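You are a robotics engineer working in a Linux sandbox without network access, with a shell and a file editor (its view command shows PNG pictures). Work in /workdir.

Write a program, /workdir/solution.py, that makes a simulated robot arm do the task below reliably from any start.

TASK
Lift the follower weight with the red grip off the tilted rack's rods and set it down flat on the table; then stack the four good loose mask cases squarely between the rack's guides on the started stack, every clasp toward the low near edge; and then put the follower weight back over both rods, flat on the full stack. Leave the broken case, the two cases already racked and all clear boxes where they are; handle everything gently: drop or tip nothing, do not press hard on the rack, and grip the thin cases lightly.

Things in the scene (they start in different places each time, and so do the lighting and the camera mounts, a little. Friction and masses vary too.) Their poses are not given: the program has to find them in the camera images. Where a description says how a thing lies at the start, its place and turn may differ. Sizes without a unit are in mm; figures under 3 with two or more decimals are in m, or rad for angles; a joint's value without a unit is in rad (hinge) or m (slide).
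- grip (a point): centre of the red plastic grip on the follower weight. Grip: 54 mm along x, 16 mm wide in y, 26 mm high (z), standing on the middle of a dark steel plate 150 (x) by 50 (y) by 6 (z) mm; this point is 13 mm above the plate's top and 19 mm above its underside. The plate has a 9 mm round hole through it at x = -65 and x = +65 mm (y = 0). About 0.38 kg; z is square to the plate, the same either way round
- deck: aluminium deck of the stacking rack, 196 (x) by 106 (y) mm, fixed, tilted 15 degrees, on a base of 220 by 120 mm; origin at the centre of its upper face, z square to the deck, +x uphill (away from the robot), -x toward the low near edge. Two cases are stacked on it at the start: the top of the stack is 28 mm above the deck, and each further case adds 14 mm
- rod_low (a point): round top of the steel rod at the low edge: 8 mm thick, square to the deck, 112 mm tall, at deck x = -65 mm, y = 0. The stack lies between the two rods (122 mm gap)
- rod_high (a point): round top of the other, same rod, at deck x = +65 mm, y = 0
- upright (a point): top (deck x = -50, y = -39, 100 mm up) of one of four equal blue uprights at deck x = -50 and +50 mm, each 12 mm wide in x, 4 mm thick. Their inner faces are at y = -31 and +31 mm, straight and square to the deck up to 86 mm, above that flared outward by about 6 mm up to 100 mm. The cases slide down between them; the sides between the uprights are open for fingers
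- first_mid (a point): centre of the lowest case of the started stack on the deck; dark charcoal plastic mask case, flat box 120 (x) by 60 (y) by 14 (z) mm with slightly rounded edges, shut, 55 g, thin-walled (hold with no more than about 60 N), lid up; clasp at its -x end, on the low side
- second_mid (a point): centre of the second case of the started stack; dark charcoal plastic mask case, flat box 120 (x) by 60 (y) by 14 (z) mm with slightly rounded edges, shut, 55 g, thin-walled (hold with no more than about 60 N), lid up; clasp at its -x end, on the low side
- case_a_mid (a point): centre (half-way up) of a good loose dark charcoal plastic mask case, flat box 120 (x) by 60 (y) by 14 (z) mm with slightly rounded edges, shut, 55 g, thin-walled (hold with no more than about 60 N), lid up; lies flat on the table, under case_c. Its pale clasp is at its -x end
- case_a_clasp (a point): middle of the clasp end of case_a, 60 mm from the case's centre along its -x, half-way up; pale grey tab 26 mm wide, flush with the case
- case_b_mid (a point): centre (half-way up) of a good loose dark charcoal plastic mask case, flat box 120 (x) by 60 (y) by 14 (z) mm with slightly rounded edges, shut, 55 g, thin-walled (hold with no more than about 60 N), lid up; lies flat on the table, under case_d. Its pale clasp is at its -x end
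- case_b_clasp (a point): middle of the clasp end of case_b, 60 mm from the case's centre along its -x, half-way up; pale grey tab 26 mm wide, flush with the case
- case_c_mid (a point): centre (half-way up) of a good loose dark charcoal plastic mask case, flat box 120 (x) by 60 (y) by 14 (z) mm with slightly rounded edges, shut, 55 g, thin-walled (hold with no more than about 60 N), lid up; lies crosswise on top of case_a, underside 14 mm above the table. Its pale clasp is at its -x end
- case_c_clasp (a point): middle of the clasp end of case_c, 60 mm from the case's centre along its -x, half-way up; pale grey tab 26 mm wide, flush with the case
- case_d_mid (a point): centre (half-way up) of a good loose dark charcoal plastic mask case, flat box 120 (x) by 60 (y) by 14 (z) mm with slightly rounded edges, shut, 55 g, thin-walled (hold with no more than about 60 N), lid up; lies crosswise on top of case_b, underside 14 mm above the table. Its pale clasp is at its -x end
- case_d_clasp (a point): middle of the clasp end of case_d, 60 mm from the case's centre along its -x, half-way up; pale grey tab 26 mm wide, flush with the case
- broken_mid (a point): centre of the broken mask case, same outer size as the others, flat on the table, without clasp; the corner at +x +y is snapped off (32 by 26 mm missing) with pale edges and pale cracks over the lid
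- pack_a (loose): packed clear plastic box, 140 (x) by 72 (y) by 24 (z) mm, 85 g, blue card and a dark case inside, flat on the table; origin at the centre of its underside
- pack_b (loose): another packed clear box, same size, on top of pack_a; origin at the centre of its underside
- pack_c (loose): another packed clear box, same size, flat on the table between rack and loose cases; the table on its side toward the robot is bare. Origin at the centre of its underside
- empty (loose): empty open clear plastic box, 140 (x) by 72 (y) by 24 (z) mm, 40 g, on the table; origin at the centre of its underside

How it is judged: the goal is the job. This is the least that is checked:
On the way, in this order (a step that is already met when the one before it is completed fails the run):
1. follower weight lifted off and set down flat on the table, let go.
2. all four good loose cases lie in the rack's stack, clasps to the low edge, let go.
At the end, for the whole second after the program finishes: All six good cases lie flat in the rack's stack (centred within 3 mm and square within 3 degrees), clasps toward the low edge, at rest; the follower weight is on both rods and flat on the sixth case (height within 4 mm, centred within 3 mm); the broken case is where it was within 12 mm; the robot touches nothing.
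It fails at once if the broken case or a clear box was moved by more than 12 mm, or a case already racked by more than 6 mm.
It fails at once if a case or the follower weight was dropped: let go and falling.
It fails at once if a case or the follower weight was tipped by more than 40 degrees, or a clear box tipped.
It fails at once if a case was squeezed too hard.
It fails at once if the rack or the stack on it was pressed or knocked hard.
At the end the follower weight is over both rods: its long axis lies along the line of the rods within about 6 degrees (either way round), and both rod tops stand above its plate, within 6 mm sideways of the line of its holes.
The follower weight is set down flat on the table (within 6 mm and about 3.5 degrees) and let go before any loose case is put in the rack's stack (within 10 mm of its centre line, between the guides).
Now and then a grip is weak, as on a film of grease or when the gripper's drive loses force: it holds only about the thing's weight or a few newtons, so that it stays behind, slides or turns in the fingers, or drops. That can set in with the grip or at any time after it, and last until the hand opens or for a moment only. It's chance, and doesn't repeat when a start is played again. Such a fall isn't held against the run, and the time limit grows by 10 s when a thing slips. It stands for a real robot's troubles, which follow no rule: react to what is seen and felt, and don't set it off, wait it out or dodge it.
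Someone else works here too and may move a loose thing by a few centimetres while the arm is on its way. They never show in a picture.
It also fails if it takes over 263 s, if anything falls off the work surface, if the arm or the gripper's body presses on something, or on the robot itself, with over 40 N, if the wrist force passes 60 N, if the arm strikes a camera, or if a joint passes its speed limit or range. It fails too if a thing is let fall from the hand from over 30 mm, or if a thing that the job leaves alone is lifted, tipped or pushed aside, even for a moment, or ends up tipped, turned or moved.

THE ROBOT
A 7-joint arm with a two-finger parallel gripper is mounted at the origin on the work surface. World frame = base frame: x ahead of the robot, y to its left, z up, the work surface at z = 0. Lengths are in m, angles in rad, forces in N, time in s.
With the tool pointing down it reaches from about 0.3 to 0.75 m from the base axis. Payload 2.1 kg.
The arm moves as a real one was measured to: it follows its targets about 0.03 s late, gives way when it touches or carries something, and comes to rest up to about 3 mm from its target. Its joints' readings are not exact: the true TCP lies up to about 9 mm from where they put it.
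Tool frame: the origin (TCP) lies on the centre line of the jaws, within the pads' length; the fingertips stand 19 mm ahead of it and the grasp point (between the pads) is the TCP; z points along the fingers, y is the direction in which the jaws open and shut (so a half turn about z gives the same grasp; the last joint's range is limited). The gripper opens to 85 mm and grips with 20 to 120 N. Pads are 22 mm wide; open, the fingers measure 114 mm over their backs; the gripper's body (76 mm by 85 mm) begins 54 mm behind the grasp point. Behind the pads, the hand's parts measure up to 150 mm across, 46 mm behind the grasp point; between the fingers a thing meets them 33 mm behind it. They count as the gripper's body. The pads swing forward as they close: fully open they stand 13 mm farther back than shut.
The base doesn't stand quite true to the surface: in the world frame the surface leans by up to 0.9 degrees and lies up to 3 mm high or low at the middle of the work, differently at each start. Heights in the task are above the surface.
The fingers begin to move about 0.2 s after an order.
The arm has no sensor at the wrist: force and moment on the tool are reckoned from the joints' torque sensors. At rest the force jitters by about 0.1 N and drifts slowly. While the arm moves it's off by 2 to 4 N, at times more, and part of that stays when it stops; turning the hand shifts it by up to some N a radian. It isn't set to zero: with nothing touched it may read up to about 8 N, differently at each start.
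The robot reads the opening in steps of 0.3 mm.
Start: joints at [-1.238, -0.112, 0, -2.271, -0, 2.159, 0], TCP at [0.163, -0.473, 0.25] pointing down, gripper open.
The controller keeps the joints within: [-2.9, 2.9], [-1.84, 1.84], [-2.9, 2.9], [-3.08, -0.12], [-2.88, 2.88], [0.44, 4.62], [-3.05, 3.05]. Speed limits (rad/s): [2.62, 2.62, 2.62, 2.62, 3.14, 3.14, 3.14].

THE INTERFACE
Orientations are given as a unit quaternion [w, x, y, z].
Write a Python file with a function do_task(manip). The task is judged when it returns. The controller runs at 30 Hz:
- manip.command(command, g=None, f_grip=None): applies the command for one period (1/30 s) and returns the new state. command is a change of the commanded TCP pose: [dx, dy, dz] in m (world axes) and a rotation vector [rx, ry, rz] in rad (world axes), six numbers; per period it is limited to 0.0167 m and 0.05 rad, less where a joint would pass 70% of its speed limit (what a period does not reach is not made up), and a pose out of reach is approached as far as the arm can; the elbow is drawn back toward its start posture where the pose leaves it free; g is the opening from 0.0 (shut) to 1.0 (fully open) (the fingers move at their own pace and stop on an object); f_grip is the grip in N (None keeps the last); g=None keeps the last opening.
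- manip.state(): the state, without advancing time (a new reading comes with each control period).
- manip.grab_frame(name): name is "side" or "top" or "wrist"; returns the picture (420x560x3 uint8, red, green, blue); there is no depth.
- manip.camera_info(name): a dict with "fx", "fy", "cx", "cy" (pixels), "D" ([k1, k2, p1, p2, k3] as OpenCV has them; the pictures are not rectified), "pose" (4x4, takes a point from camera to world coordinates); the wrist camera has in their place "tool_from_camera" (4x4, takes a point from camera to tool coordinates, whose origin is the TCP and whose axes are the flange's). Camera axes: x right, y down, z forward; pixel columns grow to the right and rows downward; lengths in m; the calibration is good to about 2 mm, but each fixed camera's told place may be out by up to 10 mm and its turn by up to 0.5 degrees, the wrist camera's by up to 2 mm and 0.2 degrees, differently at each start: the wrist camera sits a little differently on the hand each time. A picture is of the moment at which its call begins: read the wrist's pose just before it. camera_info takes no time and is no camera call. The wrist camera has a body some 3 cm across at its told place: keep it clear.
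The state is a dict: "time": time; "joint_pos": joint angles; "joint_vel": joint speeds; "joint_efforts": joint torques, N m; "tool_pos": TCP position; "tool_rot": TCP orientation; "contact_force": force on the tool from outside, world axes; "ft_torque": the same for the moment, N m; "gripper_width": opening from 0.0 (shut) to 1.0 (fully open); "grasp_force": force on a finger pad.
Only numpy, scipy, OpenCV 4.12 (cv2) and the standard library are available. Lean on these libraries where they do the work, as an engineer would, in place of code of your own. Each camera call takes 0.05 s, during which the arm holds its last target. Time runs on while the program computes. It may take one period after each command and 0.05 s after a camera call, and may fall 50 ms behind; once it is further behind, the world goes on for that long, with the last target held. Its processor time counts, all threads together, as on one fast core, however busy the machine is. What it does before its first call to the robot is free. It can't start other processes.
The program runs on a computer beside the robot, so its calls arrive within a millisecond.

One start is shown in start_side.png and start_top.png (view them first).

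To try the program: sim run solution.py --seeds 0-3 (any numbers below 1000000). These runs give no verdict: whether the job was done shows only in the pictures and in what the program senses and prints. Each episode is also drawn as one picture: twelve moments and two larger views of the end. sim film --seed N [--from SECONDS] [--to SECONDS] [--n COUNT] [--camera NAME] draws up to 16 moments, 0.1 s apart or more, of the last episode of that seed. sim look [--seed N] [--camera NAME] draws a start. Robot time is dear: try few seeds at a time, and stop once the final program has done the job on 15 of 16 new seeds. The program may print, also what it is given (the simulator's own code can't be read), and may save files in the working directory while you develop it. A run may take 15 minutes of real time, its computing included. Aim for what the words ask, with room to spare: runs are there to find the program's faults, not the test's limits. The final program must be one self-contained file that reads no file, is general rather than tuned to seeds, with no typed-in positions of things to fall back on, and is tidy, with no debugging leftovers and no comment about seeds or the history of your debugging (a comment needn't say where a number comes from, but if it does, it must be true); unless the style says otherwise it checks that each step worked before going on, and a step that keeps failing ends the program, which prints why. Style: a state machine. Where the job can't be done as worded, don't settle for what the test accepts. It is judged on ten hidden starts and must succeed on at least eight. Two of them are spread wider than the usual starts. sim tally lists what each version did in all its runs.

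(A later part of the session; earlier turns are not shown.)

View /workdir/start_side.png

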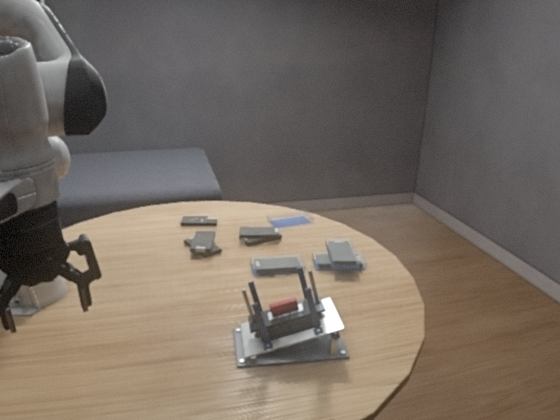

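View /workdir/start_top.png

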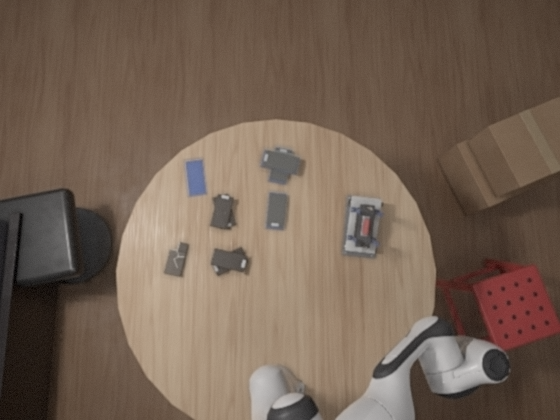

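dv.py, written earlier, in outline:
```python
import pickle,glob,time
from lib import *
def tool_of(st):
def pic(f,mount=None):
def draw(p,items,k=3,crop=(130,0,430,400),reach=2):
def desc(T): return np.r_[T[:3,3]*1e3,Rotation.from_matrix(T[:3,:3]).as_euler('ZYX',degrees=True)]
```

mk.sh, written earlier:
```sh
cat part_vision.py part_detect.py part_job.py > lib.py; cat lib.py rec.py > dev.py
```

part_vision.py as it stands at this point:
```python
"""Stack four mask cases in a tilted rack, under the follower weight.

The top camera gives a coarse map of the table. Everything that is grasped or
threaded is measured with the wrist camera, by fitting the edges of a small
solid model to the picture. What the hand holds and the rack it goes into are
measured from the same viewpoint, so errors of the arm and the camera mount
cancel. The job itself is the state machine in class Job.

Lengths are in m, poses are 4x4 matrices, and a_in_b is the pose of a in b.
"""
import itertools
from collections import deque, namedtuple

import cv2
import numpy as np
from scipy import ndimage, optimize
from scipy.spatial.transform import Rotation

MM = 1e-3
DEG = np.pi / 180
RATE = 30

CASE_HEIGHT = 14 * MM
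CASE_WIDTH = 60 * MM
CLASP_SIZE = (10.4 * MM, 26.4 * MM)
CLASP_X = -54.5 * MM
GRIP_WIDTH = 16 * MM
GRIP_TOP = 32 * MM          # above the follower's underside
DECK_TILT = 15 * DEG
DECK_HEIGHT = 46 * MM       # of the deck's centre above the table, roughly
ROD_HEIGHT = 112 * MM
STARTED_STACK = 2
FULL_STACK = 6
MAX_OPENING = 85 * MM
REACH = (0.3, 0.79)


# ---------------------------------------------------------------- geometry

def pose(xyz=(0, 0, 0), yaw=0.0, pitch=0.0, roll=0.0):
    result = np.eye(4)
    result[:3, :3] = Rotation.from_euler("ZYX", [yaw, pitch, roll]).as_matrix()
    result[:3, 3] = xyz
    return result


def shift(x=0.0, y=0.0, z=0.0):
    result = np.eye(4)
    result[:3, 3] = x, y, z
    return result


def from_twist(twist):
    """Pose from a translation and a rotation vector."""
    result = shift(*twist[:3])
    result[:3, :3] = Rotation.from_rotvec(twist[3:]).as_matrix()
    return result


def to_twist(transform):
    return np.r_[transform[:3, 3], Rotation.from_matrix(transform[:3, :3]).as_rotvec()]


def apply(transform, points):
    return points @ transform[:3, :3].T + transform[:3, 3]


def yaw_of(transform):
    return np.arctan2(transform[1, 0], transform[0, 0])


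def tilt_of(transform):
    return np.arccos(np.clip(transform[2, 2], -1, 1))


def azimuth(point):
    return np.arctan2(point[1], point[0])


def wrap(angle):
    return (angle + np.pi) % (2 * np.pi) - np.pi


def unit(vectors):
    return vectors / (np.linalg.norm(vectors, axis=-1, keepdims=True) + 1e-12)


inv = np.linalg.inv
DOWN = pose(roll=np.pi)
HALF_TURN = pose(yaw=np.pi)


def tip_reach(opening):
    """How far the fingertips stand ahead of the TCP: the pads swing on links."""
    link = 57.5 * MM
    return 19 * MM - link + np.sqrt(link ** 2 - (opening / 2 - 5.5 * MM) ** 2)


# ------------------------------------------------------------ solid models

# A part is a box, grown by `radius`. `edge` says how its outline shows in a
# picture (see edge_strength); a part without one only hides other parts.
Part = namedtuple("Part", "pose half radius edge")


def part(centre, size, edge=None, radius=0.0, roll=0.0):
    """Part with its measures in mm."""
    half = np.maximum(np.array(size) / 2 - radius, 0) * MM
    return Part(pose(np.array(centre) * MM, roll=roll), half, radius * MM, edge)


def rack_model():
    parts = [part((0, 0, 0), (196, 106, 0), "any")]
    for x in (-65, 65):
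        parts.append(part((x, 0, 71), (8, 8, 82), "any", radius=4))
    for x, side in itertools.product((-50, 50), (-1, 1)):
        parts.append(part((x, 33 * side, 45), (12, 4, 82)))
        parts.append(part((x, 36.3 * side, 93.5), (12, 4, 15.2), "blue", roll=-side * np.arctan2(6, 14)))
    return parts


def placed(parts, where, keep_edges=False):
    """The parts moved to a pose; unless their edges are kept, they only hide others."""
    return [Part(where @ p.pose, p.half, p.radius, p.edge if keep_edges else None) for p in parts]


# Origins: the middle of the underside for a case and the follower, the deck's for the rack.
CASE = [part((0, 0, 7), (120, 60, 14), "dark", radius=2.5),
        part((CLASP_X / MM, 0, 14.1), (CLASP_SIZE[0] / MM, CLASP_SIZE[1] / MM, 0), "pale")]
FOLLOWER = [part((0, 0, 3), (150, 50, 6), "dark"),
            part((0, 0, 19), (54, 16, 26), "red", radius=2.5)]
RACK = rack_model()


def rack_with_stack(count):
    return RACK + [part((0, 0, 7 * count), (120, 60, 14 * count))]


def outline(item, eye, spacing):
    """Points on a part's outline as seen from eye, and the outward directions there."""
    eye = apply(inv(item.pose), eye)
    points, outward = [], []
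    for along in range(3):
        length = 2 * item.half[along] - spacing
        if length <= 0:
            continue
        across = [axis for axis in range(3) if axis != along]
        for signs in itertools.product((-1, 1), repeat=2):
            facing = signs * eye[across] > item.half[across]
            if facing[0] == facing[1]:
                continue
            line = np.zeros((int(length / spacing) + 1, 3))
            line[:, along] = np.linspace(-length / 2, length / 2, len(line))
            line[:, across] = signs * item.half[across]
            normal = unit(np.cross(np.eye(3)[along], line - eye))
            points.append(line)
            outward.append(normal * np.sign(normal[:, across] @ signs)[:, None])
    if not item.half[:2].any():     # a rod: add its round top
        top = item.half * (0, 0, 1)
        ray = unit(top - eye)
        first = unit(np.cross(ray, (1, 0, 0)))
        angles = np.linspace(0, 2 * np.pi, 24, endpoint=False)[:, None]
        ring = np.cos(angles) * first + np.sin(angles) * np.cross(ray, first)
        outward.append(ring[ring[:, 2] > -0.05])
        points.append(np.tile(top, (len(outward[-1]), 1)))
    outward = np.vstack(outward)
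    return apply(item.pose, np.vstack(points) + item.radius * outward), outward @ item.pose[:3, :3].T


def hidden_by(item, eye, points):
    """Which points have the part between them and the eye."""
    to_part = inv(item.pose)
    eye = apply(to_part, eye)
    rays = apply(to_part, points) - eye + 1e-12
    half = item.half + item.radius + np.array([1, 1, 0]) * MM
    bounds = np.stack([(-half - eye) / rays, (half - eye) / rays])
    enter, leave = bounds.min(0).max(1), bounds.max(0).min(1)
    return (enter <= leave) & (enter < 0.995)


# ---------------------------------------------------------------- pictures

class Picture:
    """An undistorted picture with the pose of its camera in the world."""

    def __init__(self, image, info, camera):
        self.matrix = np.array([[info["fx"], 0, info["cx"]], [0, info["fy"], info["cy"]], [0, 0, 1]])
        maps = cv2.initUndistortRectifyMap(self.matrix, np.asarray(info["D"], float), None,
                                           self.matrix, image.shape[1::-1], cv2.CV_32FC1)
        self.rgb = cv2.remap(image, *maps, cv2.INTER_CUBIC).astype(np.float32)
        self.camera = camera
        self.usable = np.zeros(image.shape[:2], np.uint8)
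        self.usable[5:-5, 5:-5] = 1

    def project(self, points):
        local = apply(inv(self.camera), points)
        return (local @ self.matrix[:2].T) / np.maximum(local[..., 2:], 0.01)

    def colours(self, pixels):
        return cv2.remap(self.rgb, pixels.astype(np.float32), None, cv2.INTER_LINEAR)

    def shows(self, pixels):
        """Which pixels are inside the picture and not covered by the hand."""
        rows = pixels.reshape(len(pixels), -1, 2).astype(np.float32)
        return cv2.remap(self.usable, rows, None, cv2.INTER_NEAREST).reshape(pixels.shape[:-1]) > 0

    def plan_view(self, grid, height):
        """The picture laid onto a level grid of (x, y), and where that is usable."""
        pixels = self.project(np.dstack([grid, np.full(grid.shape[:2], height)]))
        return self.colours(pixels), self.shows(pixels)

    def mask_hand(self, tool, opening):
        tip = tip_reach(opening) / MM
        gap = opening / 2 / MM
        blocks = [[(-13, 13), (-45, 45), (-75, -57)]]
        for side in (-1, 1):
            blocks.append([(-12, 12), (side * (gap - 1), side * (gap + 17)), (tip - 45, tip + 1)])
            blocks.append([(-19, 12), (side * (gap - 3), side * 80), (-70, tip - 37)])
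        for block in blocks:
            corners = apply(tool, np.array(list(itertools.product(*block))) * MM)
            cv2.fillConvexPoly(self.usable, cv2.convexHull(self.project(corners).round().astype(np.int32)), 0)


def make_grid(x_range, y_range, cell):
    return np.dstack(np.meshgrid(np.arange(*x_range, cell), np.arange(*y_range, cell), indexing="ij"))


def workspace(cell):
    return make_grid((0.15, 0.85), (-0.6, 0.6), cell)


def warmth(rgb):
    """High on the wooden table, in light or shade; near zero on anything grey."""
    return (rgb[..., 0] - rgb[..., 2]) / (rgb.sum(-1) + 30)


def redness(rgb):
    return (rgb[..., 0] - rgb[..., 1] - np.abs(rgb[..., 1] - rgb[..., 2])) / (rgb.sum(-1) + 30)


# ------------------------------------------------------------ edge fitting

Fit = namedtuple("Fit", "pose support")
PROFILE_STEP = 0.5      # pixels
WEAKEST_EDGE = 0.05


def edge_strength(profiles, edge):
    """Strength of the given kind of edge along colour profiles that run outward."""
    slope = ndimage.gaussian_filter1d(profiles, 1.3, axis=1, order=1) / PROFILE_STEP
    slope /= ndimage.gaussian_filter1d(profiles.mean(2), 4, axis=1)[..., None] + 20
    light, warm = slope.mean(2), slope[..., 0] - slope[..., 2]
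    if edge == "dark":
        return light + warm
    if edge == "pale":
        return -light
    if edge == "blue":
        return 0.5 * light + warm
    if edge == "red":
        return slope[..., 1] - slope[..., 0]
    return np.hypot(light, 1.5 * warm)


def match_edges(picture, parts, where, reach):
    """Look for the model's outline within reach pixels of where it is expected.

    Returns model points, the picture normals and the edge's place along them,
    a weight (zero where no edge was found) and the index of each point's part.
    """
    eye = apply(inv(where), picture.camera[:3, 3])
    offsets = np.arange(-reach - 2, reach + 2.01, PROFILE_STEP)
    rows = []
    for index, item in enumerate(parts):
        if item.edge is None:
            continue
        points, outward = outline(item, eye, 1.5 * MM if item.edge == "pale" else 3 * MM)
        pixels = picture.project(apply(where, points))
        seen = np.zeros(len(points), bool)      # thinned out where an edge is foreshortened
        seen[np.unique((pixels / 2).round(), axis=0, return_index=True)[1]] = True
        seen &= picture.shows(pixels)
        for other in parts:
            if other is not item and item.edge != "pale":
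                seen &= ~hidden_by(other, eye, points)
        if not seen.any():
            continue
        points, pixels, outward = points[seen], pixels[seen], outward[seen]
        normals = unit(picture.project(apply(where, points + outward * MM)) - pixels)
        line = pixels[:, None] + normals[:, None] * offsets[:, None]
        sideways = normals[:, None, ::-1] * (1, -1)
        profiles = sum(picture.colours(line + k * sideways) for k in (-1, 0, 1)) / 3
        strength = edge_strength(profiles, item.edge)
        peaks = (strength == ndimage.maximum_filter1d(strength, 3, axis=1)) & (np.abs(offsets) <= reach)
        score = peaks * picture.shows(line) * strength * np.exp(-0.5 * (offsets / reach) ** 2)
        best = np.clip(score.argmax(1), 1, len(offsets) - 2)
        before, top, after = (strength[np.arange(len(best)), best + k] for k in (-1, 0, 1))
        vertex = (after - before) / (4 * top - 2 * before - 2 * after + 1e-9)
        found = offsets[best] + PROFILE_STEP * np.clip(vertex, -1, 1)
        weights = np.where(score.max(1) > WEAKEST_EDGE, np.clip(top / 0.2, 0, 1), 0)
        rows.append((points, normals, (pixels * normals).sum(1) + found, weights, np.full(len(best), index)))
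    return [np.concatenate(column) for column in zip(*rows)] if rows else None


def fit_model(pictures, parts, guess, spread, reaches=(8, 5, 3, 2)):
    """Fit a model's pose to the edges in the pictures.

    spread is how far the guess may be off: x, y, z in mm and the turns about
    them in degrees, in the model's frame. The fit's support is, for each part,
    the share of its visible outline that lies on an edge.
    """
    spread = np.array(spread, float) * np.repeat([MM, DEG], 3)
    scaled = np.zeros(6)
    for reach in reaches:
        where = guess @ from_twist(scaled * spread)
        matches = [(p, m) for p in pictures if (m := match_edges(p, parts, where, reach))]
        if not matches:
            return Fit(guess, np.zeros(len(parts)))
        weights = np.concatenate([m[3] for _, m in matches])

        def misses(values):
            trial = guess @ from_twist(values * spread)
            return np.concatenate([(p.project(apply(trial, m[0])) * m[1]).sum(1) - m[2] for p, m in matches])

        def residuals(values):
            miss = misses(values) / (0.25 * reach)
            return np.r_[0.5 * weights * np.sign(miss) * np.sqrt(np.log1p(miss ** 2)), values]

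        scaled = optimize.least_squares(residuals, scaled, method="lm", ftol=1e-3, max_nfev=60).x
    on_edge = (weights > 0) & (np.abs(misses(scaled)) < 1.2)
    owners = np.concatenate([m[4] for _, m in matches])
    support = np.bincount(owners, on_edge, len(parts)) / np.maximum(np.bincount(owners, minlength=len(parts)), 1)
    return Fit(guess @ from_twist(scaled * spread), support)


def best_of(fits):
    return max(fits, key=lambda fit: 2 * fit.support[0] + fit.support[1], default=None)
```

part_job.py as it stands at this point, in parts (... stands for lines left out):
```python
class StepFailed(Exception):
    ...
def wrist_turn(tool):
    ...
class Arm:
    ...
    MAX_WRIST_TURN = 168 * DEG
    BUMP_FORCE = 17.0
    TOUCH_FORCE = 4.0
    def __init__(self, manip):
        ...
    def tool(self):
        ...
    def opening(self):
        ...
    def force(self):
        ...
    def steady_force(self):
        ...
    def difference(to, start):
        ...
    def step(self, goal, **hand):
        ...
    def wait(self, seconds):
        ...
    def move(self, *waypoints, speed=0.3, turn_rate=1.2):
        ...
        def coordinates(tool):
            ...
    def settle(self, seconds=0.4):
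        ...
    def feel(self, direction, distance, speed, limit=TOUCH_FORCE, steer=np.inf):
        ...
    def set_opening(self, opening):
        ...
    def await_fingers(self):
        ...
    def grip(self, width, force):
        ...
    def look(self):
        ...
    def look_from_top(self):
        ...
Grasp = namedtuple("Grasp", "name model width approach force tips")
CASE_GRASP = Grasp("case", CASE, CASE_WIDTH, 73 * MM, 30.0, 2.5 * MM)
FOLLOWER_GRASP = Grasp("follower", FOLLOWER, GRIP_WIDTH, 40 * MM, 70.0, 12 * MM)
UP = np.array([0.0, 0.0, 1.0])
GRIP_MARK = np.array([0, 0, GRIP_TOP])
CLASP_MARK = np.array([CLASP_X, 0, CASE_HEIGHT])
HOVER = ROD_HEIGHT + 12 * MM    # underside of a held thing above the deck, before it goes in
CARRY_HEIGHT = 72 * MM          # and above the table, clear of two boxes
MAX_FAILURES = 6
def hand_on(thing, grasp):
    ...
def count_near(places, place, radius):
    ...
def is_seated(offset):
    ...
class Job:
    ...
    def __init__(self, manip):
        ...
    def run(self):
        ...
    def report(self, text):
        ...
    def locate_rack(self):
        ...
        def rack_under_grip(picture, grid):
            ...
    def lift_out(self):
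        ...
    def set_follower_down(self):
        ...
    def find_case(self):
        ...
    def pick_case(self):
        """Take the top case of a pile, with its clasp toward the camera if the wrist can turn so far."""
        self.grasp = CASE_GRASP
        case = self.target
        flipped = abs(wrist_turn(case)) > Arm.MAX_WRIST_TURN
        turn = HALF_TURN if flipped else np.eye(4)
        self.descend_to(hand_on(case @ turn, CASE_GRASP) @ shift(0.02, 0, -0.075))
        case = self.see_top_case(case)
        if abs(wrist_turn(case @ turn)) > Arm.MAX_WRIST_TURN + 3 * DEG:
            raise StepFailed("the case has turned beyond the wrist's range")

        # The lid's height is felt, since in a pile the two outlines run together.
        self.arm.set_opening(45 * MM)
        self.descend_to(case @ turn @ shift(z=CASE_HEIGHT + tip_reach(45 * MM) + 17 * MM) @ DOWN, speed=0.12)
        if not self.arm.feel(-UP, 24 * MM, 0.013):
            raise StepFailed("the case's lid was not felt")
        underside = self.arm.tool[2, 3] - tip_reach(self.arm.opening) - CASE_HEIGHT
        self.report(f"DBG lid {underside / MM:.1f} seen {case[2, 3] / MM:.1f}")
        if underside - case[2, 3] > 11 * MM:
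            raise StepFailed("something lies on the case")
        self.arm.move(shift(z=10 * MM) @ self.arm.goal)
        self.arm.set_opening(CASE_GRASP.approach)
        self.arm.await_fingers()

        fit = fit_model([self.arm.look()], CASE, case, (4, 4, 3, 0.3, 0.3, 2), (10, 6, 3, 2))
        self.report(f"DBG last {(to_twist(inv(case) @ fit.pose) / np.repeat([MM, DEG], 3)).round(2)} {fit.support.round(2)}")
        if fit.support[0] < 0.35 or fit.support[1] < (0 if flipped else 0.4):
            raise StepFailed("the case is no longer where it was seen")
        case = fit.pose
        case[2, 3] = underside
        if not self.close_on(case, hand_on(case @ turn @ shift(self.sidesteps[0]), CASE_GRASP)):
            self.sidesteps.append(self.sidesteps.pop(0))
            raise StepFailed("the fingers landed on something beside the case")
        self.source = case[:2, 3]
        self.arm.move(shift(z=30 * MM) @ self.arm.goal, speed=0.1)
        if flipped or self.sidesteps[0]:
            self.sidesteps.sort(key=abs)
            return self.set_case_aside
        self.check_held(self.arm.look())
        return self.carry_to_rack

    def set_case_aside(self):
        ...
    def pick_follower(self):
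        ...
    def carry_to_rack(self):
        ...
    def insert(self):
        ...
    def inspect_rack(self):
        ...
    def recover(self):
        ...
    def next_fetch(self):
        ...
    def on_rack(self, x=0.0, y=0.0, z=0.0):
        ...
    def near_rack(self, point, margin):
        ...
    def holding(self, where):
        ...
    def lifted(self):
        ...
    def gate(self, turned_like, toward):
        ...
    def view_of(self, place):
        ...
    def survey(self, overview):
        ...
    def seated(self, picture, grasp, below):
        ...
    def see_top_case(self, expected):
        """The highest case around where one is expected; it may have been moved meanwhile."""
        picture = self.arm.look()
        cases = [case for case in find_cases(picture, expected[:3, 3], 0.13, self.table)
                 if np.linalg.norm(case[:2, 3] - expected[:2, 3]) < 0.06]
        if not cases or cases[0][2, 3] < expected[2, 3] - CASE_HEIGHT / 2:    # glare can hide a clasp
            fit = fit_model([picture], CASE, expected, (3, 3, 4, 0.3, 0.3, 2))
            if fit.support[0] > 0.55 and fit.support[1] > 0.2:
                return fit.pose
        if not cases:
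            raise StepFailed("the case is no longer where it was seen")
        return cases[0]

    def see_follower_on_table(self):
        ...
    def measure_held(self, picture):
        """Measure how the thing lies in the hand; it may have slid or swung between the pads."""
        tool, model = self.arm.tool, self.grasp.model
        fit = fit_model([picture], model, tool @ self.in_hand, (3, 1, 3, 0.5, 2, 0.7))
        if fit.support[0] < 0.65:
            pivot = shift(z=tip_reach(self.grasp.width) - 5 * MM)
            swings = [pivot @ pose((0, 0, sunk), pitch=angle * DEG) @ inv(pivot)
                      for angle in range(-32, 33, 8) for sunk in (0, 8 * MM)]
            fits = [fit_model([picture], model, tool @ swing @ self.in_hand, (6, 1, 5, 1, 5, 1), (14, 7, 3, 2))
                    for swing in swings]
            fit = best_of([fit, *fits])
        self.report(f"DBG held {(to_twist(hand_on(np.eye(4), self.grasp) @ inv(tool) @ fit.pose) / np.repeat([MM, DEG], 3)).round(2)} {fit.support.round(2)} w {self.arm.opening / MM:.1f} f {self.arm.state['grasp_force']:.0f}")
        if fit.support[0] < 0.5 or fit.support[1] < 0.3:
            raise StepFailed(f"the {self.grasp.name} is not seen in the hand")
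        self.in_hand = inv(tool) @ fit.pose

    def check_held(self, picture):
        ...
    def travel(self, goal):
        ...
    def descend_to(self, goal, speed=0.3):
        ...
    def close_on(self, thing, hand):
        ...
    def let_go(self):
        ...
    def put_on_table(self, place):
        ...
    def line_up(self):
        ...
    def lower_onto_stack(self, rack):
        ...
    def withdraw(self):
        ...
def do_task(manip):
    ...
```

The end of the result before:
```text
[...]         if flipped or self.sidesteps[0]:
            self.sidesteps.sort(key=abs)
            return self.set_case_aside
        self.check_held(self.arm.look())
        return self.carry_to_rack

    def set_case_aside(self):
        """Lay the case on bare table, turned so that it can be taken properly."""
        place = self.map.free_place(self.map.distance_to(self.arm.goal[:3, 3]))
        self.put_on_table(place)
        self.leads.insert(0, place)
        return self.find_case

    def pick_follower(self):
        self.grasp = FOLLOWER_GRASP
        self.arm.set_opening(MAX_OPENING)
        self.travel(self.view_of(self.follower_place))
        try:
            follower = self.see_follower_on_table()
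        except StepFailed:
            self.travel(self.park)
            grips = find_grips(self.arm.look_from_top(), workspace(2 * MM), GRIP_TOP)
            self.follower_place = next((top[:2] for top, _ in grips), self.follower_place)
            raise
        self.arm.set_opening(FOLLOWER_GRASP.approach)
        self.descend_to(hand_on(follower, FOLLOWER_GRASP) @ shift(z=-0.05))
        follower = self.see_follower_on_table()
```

```bash
cd /workdir; sed "s/__PLAN__/[('carry_to_rack',1,0.3),('carry_to_rack',4,0.4)]/" inj.py > i.py; cat lib.py i.py rec.py > dev2.py; sim run dev2.py --seeds 1,3 > o1.txt; grep -vE "DBG (rack|seated|short|on t)|lies|insert$|inspect_rack$" o1.txt
```

```text
seed 1: ran (164.34 s, 1.41 s of it while the program computed)
  peaks (forces smoothed over 0.04 s; joint_speed as a share of its limit): {'wrist_N': 7.6, 'joint_speed': 0.47}
  printed:
       0.0 s  locate_rack
       4.0 s  lift_out
      10.6 s  DBG held [-0.95 -1.81  0.58  0.05  0.46  0.1 ] [0.89 0.74] w 14.4 f 71
      10.6 s  set_follower_down
      14.3 s  DBG table 7.4 exp 3.6
      16.3 s  find_case
      19.9 s  DBG cases [[517.7, 358.6, 15.3, 11.1], [513.6, 358.4, 11.5, -63.3], [477.0, 185.4, 1.4, -72.1]]
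      19.9 s  pick_case
      23.7 s  DBG lid 19.2 seen 16.6
      24.9 s  DBG last [0.73 1.01 0.26 0.   0.1  0.02] [0.84 1.  ]
      27.8 s  DBG held [-1.17 -1.86 -2.62 -0.    0.85 -0.12] [0.84 1.  ] w 58.9 f 34
      27.8 s  carry_to_rack
    INJECT ('carry_to_rack', 1, 0.3) [0.5178276  0.36041803 0.07074091]
      28.7 s  carry_to_rack failed: it slipped out of the fingers
      28.7 s  recover
      29.9 s  find_case
      31.3 s  DBG cases [[440.3, 343.5, 7.3, 11.4], [514.8, 364.0, 2.1, -64.1]]
      31.3 s  pick_case
      35.2 s  DBG lid 14.8 seen 7.5
      36.4 s  DBG last [ 0.98 -0.44  1.26  0.01 -0.15 -1.47] [0.53 1.  ]
      39.4 s  DBG held [-0.59 -1.4  -5.65  0.06 -2.72  0.67] [0.76 1.  ] w 58.9 f 32
      39.4 s  carry_to_rack
      43.4 s  DBG held [-0.56 -1.25 -5.   -0.01 -3.08  0.84] [0.72 1.  ] w 58.9 f 32
      51.2 s  find_case
      54.0 s  DBG cases [[481.4, 178.5, 14.7, 98.2], [477.9, 186.0, 2.5, -72.2], [515.5, 362.3, 1.1, -64.6]]
      55.3 s  DBG cases [[479.8, 181.1, 15.0, 98.6]]
      55.3 s  pick_case
      59.6 s  DBG lid 18.9 seen 17.0
      60.8 s  DBG last [ 0.62 -0.45  0.68  0.01  0.15 -0.01] [0.94 1.  ]
      63.8 s  DBG held [-0.35 -1.69 -1.69  0.08  0.76 -0.02] [0.92 1.  ] w 58.9 f 34
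      63.8 s  carry_to_rack
      66.9 s  DBG held [-0.35 -1.86 -1.41  0.02  0.48 -0.1 ] [0.95 1.  ] w 58.9 f 34
      74.2 s  find_case
      76.4 s  DBG cases [[476.9, 187.3, 0.9, -72.1]]
      76.4 s  pick_case
      81.0 s  DBG lid 4.9 seen 2.2
      82.2 s  DBG last [-0.11  0.59  0.26 -0.01  0.15 -0.09] [0.83 1.  ]
      85.1 s  DBG held [-0.2  -2.   -2.9   0.04  0.4  -0.09] [0.87 1.  ] w 58.9 f 34
      85.1 s  carry_to_rack
    INJECT ('carry_to_rack', 4, 0.4) [0.47603849 0.18719455 0.07316687]
      86.1 s  carry_to_rack failed: it slipped out of the fingers
      86.1 s  recover
      87.3 s  find_case
      89.4 s  DBG cases [[465.7, 135.2, 0.6, -68.8]]
      89.4 s  pick_case
      94.3 s  DBG lid 4.9 seen 2.1
      95.5 s  DBG last [ 0.11  0.69  0.23 -0.01  0.1   0.03] [0.89 1.  ]
      98.5 s  DBG held [-0.29 -1.99 -2.56  0.02  0.33 -0.09] [1. 1.] w 58.9 f 34
      98.5 s  carry_to_rack
     102.0 s  DBG held [-0.33 -1.89 -2.26 -0.06  0.23 -0.14] [1. 1.] w 58.9 f 34
     108.9 s  find_case
     110.9 s  DBG cases []
     111.7 s  DBG cases []
     112.9 s  DBG cases [[514.5, 362.2, 1.5, -64.7]]
     112.9 s  pick_case
     117.6 s  DBG lid 5.5 seen 3.0
     118.8 s  DBG last [-0.17  0.5   0.52 -0.01  0.11 -0.06] [0.94 1.  ]
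     121.7 s  DBG held [-0.05 -1.99 -2.43  0.02  0.42 -0.02] [0.89 1.  ] w 58.9 f 34
     121.7 s  carry_to_rack
     126.2 s  DBG held [-0.17 -1.89 -2.04 -0.1   0.42 -0.06] [0.95 1.  ] w 58.9 f 34
     132.5 s  pick_follower
     139.0 s  pick_follower failed: it slipped out of the fingers
     139.0 s  recover
     140.3 s  pick_follower
     146.7 s  pick_follower failed: it slipped out of the fingers
     146.7 s  recover
     148.1 s  pick_follower
     154.9 s  DBG held [-1.45 -2.04  0.2  -0.01  0.12  0.  ] [1.   0.87] w 14.4 f 72
     154.9 s  carry_to_rack
     157.3 s  DBG held [-1.52 -2.    0.02 -0.05  0.39 -0.04] [0.87 0.7 ] w 14.4 f 72
     162.8 s  done
    saved runs/78873.pkl
seed 3: ran (163.28 s, 1.95 s of it while the program computed)
  peaks (forces smoothed over 0.04 s; joint_speed as a share of its limit): {'wrist_N': 8.45, 'joint_speed': 0.48}
  printed:
       0.0 s  locate_rack
       3.6 s  lift_out
      10.3 s  DBG held [-1.05 -0.45  0.73 -0.    0.07 -0.04] [0.93 0.56] w 14.4 f 71
      10.3 s  set_follower_down
      14.5 s  DBG table -4.0 exp -0.8
      16.5 s  find_case
      20.2 s  DBG cases [[661.3, 220.6, 15.5, 120.3], [529.6, 342.2, 14.9, 156.1], [522.3, 339.5, 1.1, 55.7]]
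      20.2 s  pick_case
      25.2 s  DBG lid 17.1 seen 13.1
      26.4 s  DBG last [ 0.47 -0.8   1.39 -0.01  0.27 -0.22] [0.91 1.  ]
      29.4 s  DBG held [ 0.41 -0.4  -2.54 -0.04  0.56 -0.13] [0.93 1.  ] w 58.9 f 34
      29.4 s  carry_to_rack
    INJECT ('carry_to_rack', 1, 0.3) [0.5297186  0.34497976 0.06873517]
      30.2 s  carry_to_rack failed: it slipped out of the fingers
      30.2 s  recover
      31.4 s  find_case
      32.9 s  DBG cases [[661.3, 224.1, 17.3, 118.0], [559.8, 324.8, 2.8, 126.2], [522.4, 341.6, 0.2, 56.0]]
      32.9 s  pick_case
      36.7 s  DBG lid 17.0 seen 7.0
      37.9 s  DBG last [-1.09 -1.94  0.77  0.03 -0.13  0.21] [0.55 1.  ]
      40.9 s  DBG held [ 1.27  0.32 -6.22  0.01 -4.92  0.28] [0.82 1.  ] w 58.9 f 32
      40.9 s  pick_case failed: the case has slid in the fingers
      40.9 s  recover
      40.9 s  set_case_aside
      45.5 s  DBG table -3.6 exp -0.8
      46.7 s  find_case
      47.8 s  DBG cases [[509.5, 342.3, 14.5, 56.5], [318.8, 323.6, -2.6, 44.8]]
      47.8 s  pick_case
      51.7 s  DBG lid -1.4 seen -3.2
      52.9 s  DBG last [ 0.55  0.22 -0.    0.02 -0.15  0.27] [0.99 1.  ]
      55.9 s  DBG held [-0.74 -0.46 -4.28 -0.05 -0.89 -0.06] [0.97 1.  ] w 58.5 f 38
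      55.9 s  carry_to_rack
      59.6 s  DBG held [-0.74 -0.41 -4.21 -0.11 -0.96 -0.07] [0.96 1.  ] w 58.5 f 39
      67.2 s  find_case
      70.3 s  DBG cases []
      71.5 s  DBG cases [[659.2, 222.0, 18.7, 120.3], [522.6, 340.0, 1.6, 55.9]]
      71.5 s  pick_case
      75.3 s  DBG lid 3.2 seen 1.3
      76.5 s  DBG last [ 0.97  0.41  0.33  0.02 -0.11  0.36] [1. 1.]
      79.4 s  DBG held [-0.9  -0.51 -1.7  -0.13  0.07 -0.09] [0.97 1.  ] w 58.9 f 34
      79.4 s  carry_to_rack
      83.1 s  DBG held [-0.76 -0.46 -1.6  -0.26 -0.25 -0.07] [0.9 1. ] w 58.9 f 34
      90.3 s  find_case
      93.3 s  DBG cases [[675.3, 216.0, 2.5, 118.7]]
      94.6 s  DBG cases [[660.8, 224.5, 15.7, 118.3]]
      94.6 s  pick_case
      99.2 s  DBG lid 19.6 seen 16.9
     100.4 s  DBG last [ 0.61 -0.81  1.01 -0.02  0.15  0.12] [0.98 1.  ]
     103.4 s  DBG held [ 0.07 -0.47 -1.58 -0.12  0.53 -0.04] [0.97 1.  ] w 58.9 f 34
     103.4 s  carry_to_rack
    INJECT ('carry_to_rack', 4, 0.4) [0.65746631 0.21954202 0.08091962]
     104.4 s  carry_to_rack failed: it slipped out of the fingers
     104.4 s  recover
     105.6 s  find_case
     106.7 s  DBG cases [[614.9, 157.6, 9.2, 94.8], [660.9, 227.7, 4.1, -55.2]]
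     106.7 s  pick_case
     110.8 s  DBG lid 11.8 seen 8.7
     112.0 s  DBG last [ 0.07  0.99 -2.46  0.   -0.03  3.54] [0.72 0.73]
     115.0 s  DBG held [ 0.53 -0.49 -6.26 -0.   -0.67  0.13] [0.96 0.7 ] w 59.2 f 32
     115.0 s  carry_to_rack
     118.4 s  DBG held [ 0.47 -0.53 -5.66 -0.01 -0.77  0.14] [0.79 0.7 ] w 59.2 f 32
     125.1 s  find_case
     127.5 s  DBG cases [[661.2, 227.7, 2.4, -55.5]]
     128.5 s  DBG cases [[661.3, 227.5, 1.9, -55.7]]
     128.5 s  pick_case
     132.9 s  DBG lid 5.8 seen 3.1
     134.1 s  DBG last [-0.04  0.81  0.09  0.06  0.03  0.1 ] [0.88 1.  ]
     137.0 s  DBG held [-0.4  -0.39 -2.85  0.2   0.06  0.  ] [0.87 1.  ] w 58.9 f 35
     137.0 s  carry_to_rack
     140.6 s  DBG held [-0.3  -0.28 -2.32  0.29 -0.5   0.02] [0.94 1.  ] w 58.9 f 35
     146.9 s  pick_follower
     153.8 s  DBG held [-0.72 -0.48 -0.87  0.08 -0.02 -0.02] [1.   0.89] w 14.0 f 72
     153.8 s  carry_to_rack
     156.2 s  DBG held [-0.76 -0.46 -0.8   0.08 -0.39 -0.05] [0.88 0.53] w 14.0 f 72
     161.7 s  done
    saved runs/72433.pkl
seed 1 drawn, picture: /workdir/pics/film_34_1.png
seed 3 drawn, picture: /workdir/pics/film_34_3.png
2 run
```

```bash
cd /workdir; md5sum solution.py; sim run solution.py --seeds 500-507 > f1.txt; grep -E "^seed|peaks|failed|giving|done|aside|Error|Trace|follower on 6" f1.txt
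```

```text
cfea4e721ab89f53f488f735253c0d2d  solution.py
seed 500: ran (118.0 s, 0.28 s of it while the program computed)
  peaks (forces smoothed over 0.04 s; joint_speed as a share of its limit): {'wrist_N': 8.05, 'joint_speed': 0.51}
      10.3 s  lift_out failed: the follower is not seen in the hand
     116.7 s    the follower on 6 lies 0.3 mm off centre, 0.0 deg off square, 0.4 deg off flat
     116.7 s  done
seed 501: ran (139.43 s, 0.53 s of it while the program computed)
  peaks (forces smoothed over 0.04 s; joint_speed as a share of its limit): {'wrist_N': 8.87, 'joint_speed': 0.42}
      74.5 s  pick_case failed: the case has slid in the fingers
      74.5 s  set_case_aside
     138.1 s    the follower on 6 lies 0.4 mm off centre, 0.1 deg off square, 0.4 deg off flat
     138.1 s  done
seed 502: ran (122.07 s, 0.42 s of it while the program computed)
  peaks (forces smoothed over 0.04 s; joint_speed as a share of its limit): {'wrist_N': 7.45, 'joint_speed': 0.44}
     120.7 s    the follower on 6 lies 0.3 mm off centre, 0.0 deg off square, 0.3 deg off flat
     120.7 s  done
seed 503: ran (122.78 s, 0.15 s of it while the program computed)
  peaks (forces smoothed over 0.04 s; joint_speed as a share of its limit): {'wrist_N': 9.0, 'joint_speed': 0.48}
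     121.4 s    the follower on 6 lies 0.3 mm off centre, 0.0 deg off square, 0.5 deg off flat
     121.4 s  done
seed 504: ran (147.99 s, 0.92 s of it while the program computed)
  peaks (forces smoothed over 0.04 s; joint_speed as a share of its limit): {'wrist_N': 9.03, 'joint_speed': 0.47}
      46.6 s  pick_case failed: the case's lid was not felt
      53.5 s  pick_case failed: the case's lid was not felt
     105.9 s  pick_case failed: it slipped out of the fingers
     146.6 s    the follower on 6 lies 0.4 mm off centre, 0.0 deg off square, 0.4 deg off flat
     146.6 s  done
seed 505: ran (146.54 s, 0.42 s of it while the program computed)
  peaks (forces smoothed over 0.04 s; joint_speed as a share of its limit): {'wrist_N': 8.82, 'joint_speed': 0.48}
       8.4 s  lift_out failed: it slipped out of the fingers
      34.3 s  set_case_aside
     145.2 s    the follower on 6 lies 0.3 mm off centre, 0.1 deg off square, 0.2 deg off flat
     145.2 s  done
seed 506: ran (117.99 s, 0.44 s of it while the program computed)
  peaks (forces smoothed over 0.04 s; joint_speed as a share of its limit): {'wrist_N': 7.57, 'joint_speed': 0.4}
     116.6 s    the follower on 6 lies 0.5 mm off centre, 0.0 deg off square, 0.6 deg off flat
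     116.6 s  done
seed 507: ran (122.16 s, 0.21 s of it while the program computed)
  peaks (forces smoothed over 0.04 s; joint_speed as a share of its limit): {'wrist_N': 7.28, 'joint_speed': 0.47}
     120.8 s    the follower on 6 lies 0.4 mm off centre, 0.0 deg off square, 0.1 deg off flat
     120.8 s  done
seed 500 drawn, picture: /workdir/pics/film_42_500.png
seed 501 drawn, picture: /workdir/pics/film_42_501.png
seed 502 drawn, picture: /workdir/pics/film_42_502.png
seed 503 drawn, picture: /workdir/pics/film_42_503.png
seed 504 drawn, picture: /workdir/pics/film_42_504.png
seed 505 drawn, picture: /workdir/pics/film_42_505.png
seed 506 drawn, picture: /workdir/pics/film_42_506.png
seed 507 drawn, picture: /workdir/pics/film_42_507.png
```

```bash
cd /workdir; cat > cut.py <<'E'

_s0 = Arm.step
class Stop(Exception): pass
def _s(self, goal, **h):
    if self.state['time'] > __T__: raise Stop()
    _s0(self, goal, **h)
Arm.step = _s
_d0 = do_task
def do_task(m):
    try: _d0(m)
    except Stop: pass
E
sed 's/__T__/11/' cut.py > i.py; cat lib.py i.py rec.py > dev2.py; sim run dev2.py --seeds 500 | grep -E "DBG|saved|fail"; sed 's/__T__/48/' cut.py > i.py; cat lib.py i.py rec.py > dev2.py; sim run dev2.py --seeds 504 | grep -E "DBG|saved|fail"; ls -t runs | head -2
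```

```text
       3.9 s  DBG rack [ 0.5385 -0.1822  0.0497] [0.95 0.96 0.89 0.   0.63 0.   0.78 0.   0.91 0.   0.75 0.   0.33 0.7 ] leads [[0.62, 0.21], [0.47, 0.11], [0.45, 0.34], [0.64, 0.0]]
      10.5 s  DBG held [-0.87  0.34  1.29  0.03  0.04 -0.05] [0.9  0.33] w 14.4 f 70
    saved runs/82917.pkl
       3.8 s  DBG rack [ 0.5893 -0.3023  0.0513] [0.98 0.79 0.9  0.   0.83 0.   0.77 0.   0.88 0.   0.85 0.   0.35 0.75] leads [[0.55, 0.21], [0.4, 0.16], [0.48, 0.34], [0.65, 0.21]]
      10.4 s  DBG held [-0.68 -2.    0.22  0.07  0.38  0.01] [0.9  0.57] w 14.4 f 71
      14.6 s  DBG table 2.2 exp 5.3
      16.6 s  DBG on table [ 350.  -409.     2.3] 0.3
      19.8 s  DBG cases [[577.2, 202.6, 18.1, 131.3], [574.8, 197.2, 17.3, 2.9], [419.6, 166.8, -0.1, -134.3]]
      24.7 s  DBG lid 21.3 seen 17.7
      25.9 s  DBG last [ 0.33 -1.4   1.81 -0.    0.16 -0.42] [0.93 1.  ]
      28.9 s  DBG held [ 0.14 -1.8  -2.54 -0.05  0.9  -0.31] [0.91 1.  ] w 58.9 f 35
      32.6 s  DBG held [-0.17 -2.07 -1.94 -0.14  0.91 -0.43] [0.97 1.  ] w 58.9 f 35
      32.6 s  DBG rack at hover [ 0.41  0.69 -0.27  0.04 -0.07 -0.1 ] [1.   0.87 0.   0.   0.88 0.   0.  ]
      37.9 s  DBG short 0.4
      40.3 s  DBG seated 2 [-0.02 -0.43 -1.17 -0.04  0.28 -0.18] [0.84 1.  ]
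      42.8 s  DBG cases [[575.5, 196.6, 18.2, 3.3], [418.9, 167.5, -0.1, -134.7]]
      46.9 s  pick_case failed: the case's lid was not felt
    saved runs/25727.pkl
25727.pkl
82917.pkl
```

```bash
cd /workdir; cat > t13.py <<'E'
from dv import *
fr,log,marks=pickle.load(open('runs/82917.pkl','rb')); f=fr[-1]; p=pic(f)
h=fit_model([p],FOLLOWER,p.tool@inv(hand_on(np.eye(4),FOLLOWER_GRASP)),(3,1,3,.5,2,.7)).pose
ims=[draw(p,[(FOLLOWER,h)],crop=(150,60,430,360))]
fr,log,marks=pickle.load(open('runs/25727.pkl','rb'))
for f in fr[-2:]:
    p=pic(f); C=find_cases(p,(.575,.197),.1,.0053); print([desc(c) for c in C])
    ims.append(draw(p,[(CASE,c) for c in C],crop=(150,60,430,360)))
    for z in (0.002,.018):
        c=C[0].copy(); top=along_ray(p,apply(c,CLASP_MARK),z+.014); g=pose(top,yaw_of(c))@shift(*-CLASP_MARK); r=fit_model([p],CASE,g,(6,6,10,.3,.3,5)); print(z,desc(r.pose),r.support)
sheet(ims,3)
E
python3 t13.py
```

View /workdir/m.png

```text
[array([575.45, 196.64,  18.16,   3.33,  -0.03,  -0.02])]
0.002 [575.49 196.65  18.08   3.34  -0.03  -0.02] [0.94 0.84]
0.018 [575.43 196.62  18.27   3.34  -0.02  -0.02] [0.95 0.83]
[array([575.31, 199.72,   4.48,   3.38,  -0.25,  -0.03])]
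0.002 [575.32 199.72   4.52   3.39  -0.25  -0.04] [0.92 1.  ]
0.018 [575.26 197.93  13.76   3.4   -0.06  -0.02] [0.96 0.82]
```

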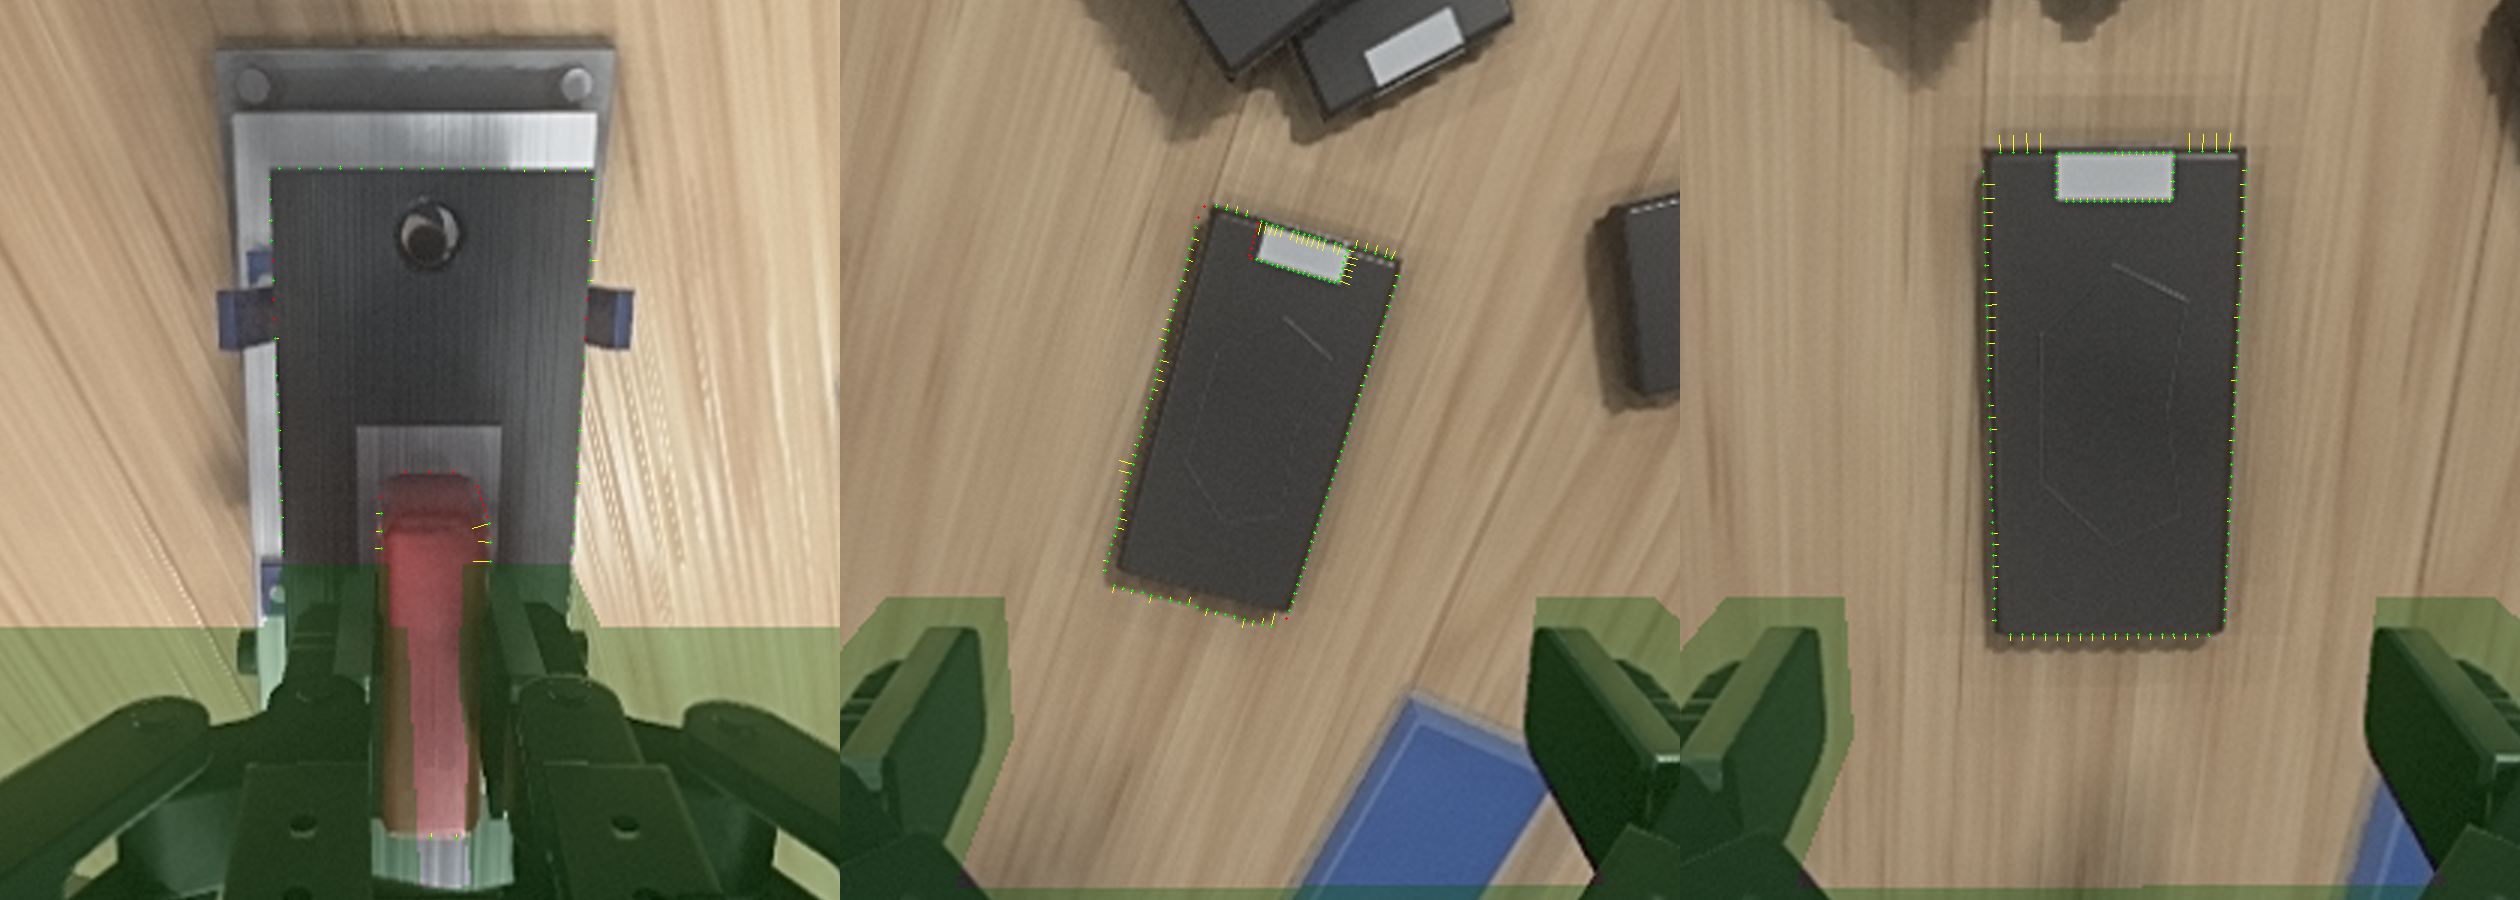

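```bash
cd /workdir; cat > t14.py <<'E'
from dv import *
import lib,sys
from multiprocessing import Pool
base=lib.edge_strength
def mk(off,lo,hi,floor):
    def es(pr,edge):
        s=base(pr,edge)
        if edge!='dark' or off is None: return s
        inner=ndimage.shift(ndimage.gaussian_filter1d(warmth(pr),1.5,axis=1),(0,off),order=0,mode='nearest')
        return s*np.interp(inner,(lo,hi),(1,floor))
    return es
S=[]
for fn in sorted(glob.glob('runs/*.pkl')):
    fr,log,marks=pickle.load(open(fn,'rb')); T=np.array([l[0]['time'] for l in log])
    if marks[-1][2] is None: continue
    tb=marks[-1][2][2,3]-.046
    tr=[(m[0],shift(z=-.03)@tool_of(log[np.searchsorted(T,m[0])][0])@m[3]) for m in marks if m[1]=='carry_to_rack' and log[np.searchsorted(T,m[0])][0]['gripper_width']>.5]
    if '25727' in fn: tr.append((99,pose((.575,.1997,.004),.059)))
    for f in fr:
        if f[1]=='wrist' and f[0] in('find_case','pick_case') and f[2]['gripper_width']>.95:
            t=[c for tt,c in tr if tt>f[2]['time'] and np.linalg.norm(c[:2,3]-f[2]['tool_pos'][:2])<.08]
            if t: S.append((f,t,tb,fn))
def ev(a):
    cv2.setNumThreads(1); lib.edge_strength=mk(*a); E={0:[],1:[]}; miss=0; sup=[]
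    for f,t,tb,fn in S:
        C=lib.find_cases(pic(f),t[0][:2,3],.1,tb)
        for i,c in enumerate(t):
            m=[x for x in C if abs(wrap(yaw_of(x)-yaw_of(c)))<.1 and np.linalg.norm(x[:2,3]-c[:2,3])<.012]
            if m: E[f[0]=='pick_case'].append((m[0][2,3]-c[2,3])*1e3)
            elif i==0: miss+=1
    return a,miss,[(len(e),np.round(np.percentile(e,[0,2,10,50,90,98,100]),1).tolist()) for e in E.values()]
with Pool(4) as P:
    for r in P.map(ev,[(None,0,0,0),(4,.05,.1,.2),(5,.03,.08,.2),(6,.04,.09,.1)]): print(r)
E
OMP_NUM_THREADS=1 OPENBLAS_NUM_THREADS=1 python3 t14.py
```

```text
((None, 0, 0, 0), 3, [(89, [-2.9, -2.7, -2.2, -1.4, 0.0, 9.4, 14.2]), (89, [-2.3, -1.9, -1.2, -0.4, 0.2, 1.0, 3.1])])
((4, 0.05, 0.1, 0.2), 3, [(89, [-4.3, -3.1, -2.5, -1.6, -0.3, 0.8, 4.3]), (89, [-2.4, -2.0, -1.2, -0.6, 0.1, 0.9, 2.9])])
((5, 0.03, 0.08, 0.2), 3, [(89, [-5.4, -3.5, -2.7, -1.7, -0.3, 0.7, 4.3]), (89, [-2.3, -1.9, -1.4, -0.7, 0.0, 0.9, 2.6])])
((6, 0.04, 0.09, 0.1), 3, [(89, [-3.2, -2.9, -2.4, -1.5, 0.0, 1.1, 4.3]), (89, [-2.3, -1.9, -1.2, -0.4, 0.1, 1.0, 3.1])])
```

```bash
cd /workdir; python3 - <<'E'
def rep(a,b):
    global s
    assert s.count(a)==1,a
    s=s.replace(a,b)
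s=open('part_vision.py').read()
rep('''    if edge == "dark":
        return light + warm
''','''    if edge == "dark":      # with wood 3 pixels inside it, it is the edge of a shadow
        inside = ndimage.gaussian_filter1d(warmth(profiles), 1.5, axis=1)
        inside = ndimage.shift(inside, (0, 3 / PROFILE_STEP), order=0, mode="nearest")
        return (light + warm) * np.interp(inside, (0.04, 0.09), (1, 0.1))
''')
rep("return slope[..., 1] - slope[..., 0]","return 2 * (slope[..., 1] - slope[..., 0])")
open('part_vision.py','w').write(s)
s=open('part_job.py').read()
rep('''        if not cases or cases[0][2, 3] < expected[2, 3] - CASE_HEIGHT / 2:    # glare can hide a clasp
            fit = fit_model([picture], CASE, expected, (3, 3, 4, 0.3, 0.3, 2))
            if fit.support[0] > 0.55 and fit.support[1] > 0.2:
                return fit.pose
        if not cases:
            raise StepFailed("the case is no longer where it was seen")
        return cases[0]
''','''        if all(abs(wrap(yaw_of(case) - yaw_of(expected))) > 5 * DEG for case in cases):   # glare can hide a clasp
            fit = fit_model([picture], CASE, expected, (3, 3, 4, 0.3, 0.3, 2))
            if fit.support[0] > 0.55 and fit.support[1] > 0.2:
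                cases.append(fit.pose)
        if not cases:
            raise StepFailed("the case is no longer where it was seen")
        return max(cases, key=lambda case: case[2, 3])
''')
rep("self.arm.feel(-UP, 24 * MM, 0.013)","self.arm.feel(-UP, 30 * MM, 0.013)")
rep("if fit.support[0] < 0.5 or fit.support[1] < 0.3:","if fit.support[0] < 0.5 or (self.grasp is CASE_GRASP and fit.support[1] < 0.3):")
open('part_job.py','w').write(s)
E
sh mk.sh; cat > t15.py <<'E'
from dv import *
import lib
from multiprocessing import Pool
def one(fn):
    cv2.setNumThreads(1)
    fr,log,marks=pickle.load(open(fn,'rb')); R=marks[-1][2]; o={k:[] for k in 'heldC heldF seatC seatF tableF lidwarm loose pack hoverdeck'.split()}
    if R is None: return o
    for f in fr:
        if f[1]!='wrist': continue
        m=[m for m in marks if m[0]<=f[2]['time']][-1]; p=pic(f); w=f[2]['gripper_width']*85
        if f[0]=='insert' and f[2]['grasp_force']>5:
            M=CASE if w>40 else FOLLOWER; h=fit_model([p],M,p.tool@m[3],(3,1,3,.5,2,.7)); o['heldC' if w>40 else 'heldF'].append(np.r_[h.support,(inv(p.tool@m[3])@h.pose)[:3,3]*1e3])
            o['hoverdeck'].append(fit_model([p],rack_with_stack(m[4])+placed(M,inv(R)@h.pose),R,(2,2,.5,.1,.1,.2),(5,3,2)).support[:1])
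        if f[0]=='inspect_rack' and marks[marks.index(m)-1][1]=='insert' if False else f[0]=='inspect_rack':
            i=[k for k,x in enumerate(marks) if x is m][0]
            if marks[i-1][1]=='insert':
                M=FOLLOWER if m[4]==6 else CASE; seat=shift(z=m[4]*.014); r=fit_model([p],M+placed(RACK,inv(seat)),R@seat,(2,2,7,1,1,1)); d=inv(R@seat)@r.pose
                o['seatF' if m[4]==6 else 'seatC'].append(np.r_[r.support[:2],d[:3,3]*1e3,tilt_of(d)/DEG,yaw_of(d)/DEG])
        if f[0] in('pick_follower','set_follower_down'):
            for g in find_grips(p,grid_around(p.tool[:2,3],.1,.0015),R[2,3]-.046+.032):
                o['tableF'].append(fit_model([p],FOLLOWER,pose(*g)@shift(z=-.032),(6,6,6,.7,.7,5),(12,8,4,2)).support)
        if f[0]=='find_case':
            def ip(p,c):
                lid=c@shift(z=.014); mid,cl=patch(p,lid,(-40,50),(-22,22)),patch(p,lid,(-57,-51),(-10,10))
                if not len(mid) or not len(cl): return True
                g=np.subtract(*[(x[:,1]-x[:,0]).mean()/x.mean() for x in (mid,cl)]); b=share(warmth(patch(p,lid,(-74,74),(-42,42)))<np.median(warmth(mid))-.03)
                k=g>(-.006 if b>.015 else .002); o['pack' if k else 'loose'].append([100*g,100*b])
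                if not k: o['lidwarm'].append([100*np.percentile(warmth(mid),85)])
                return k
            lib.is_packed=ip; lib.find_cases(p,p.tool[:2,3],.24,R[2,3]-.046)
    return o
with Pool(4) as P: O=P.map(one,sorted(glob.glob('runs/*.pkl')))
for k in O[0]:
    a=np.array(sum([o[k] for o in O],[])); print(k,len(a),'min',a.min(0),'p5',np.percentile(a,5,axis=0),'p95',np.percentile(a,95,axis=0),'max',a.max(0))
E
OMP_NUM_THREADS=1 OPENBLAS_NUM_THREADS=1 python3 t15.py
```

```text
heldC 58 min [ 0.71  0.7  -0.54 -0.25 -0.35] p5 [ 0.84  1.   -0.36 -0.17 -0.11] p95 [0.99 1.   0.13 0.13 1.01] max [1.   1.   0.36 0.21 1.35]
heldF 13 min [ 0.85  0.74 -0.88 -0.1  -1.28] p5 [ 0.85  0.74 -0.52 -0.08 -0.96] p95 [0.92 1.   0.22 0.13 0.24] max [0.95 1.   0.29 0.21 0.38]
Traceback (most recent call last):
  File "/workdir/t15.py", line 34, in <module>
    a=np.array(sum([o[k] for o in O],[])); print(k,len(a),'min',a.min(0),'p5',np.percentile(a,5,axis=0),'p95',np.percentile(a,95,axis=0),'max',a.max(0))
                                                                ~~~~~^^^
ValueError: zero-size array to reduction operation minimum which has no identity
```

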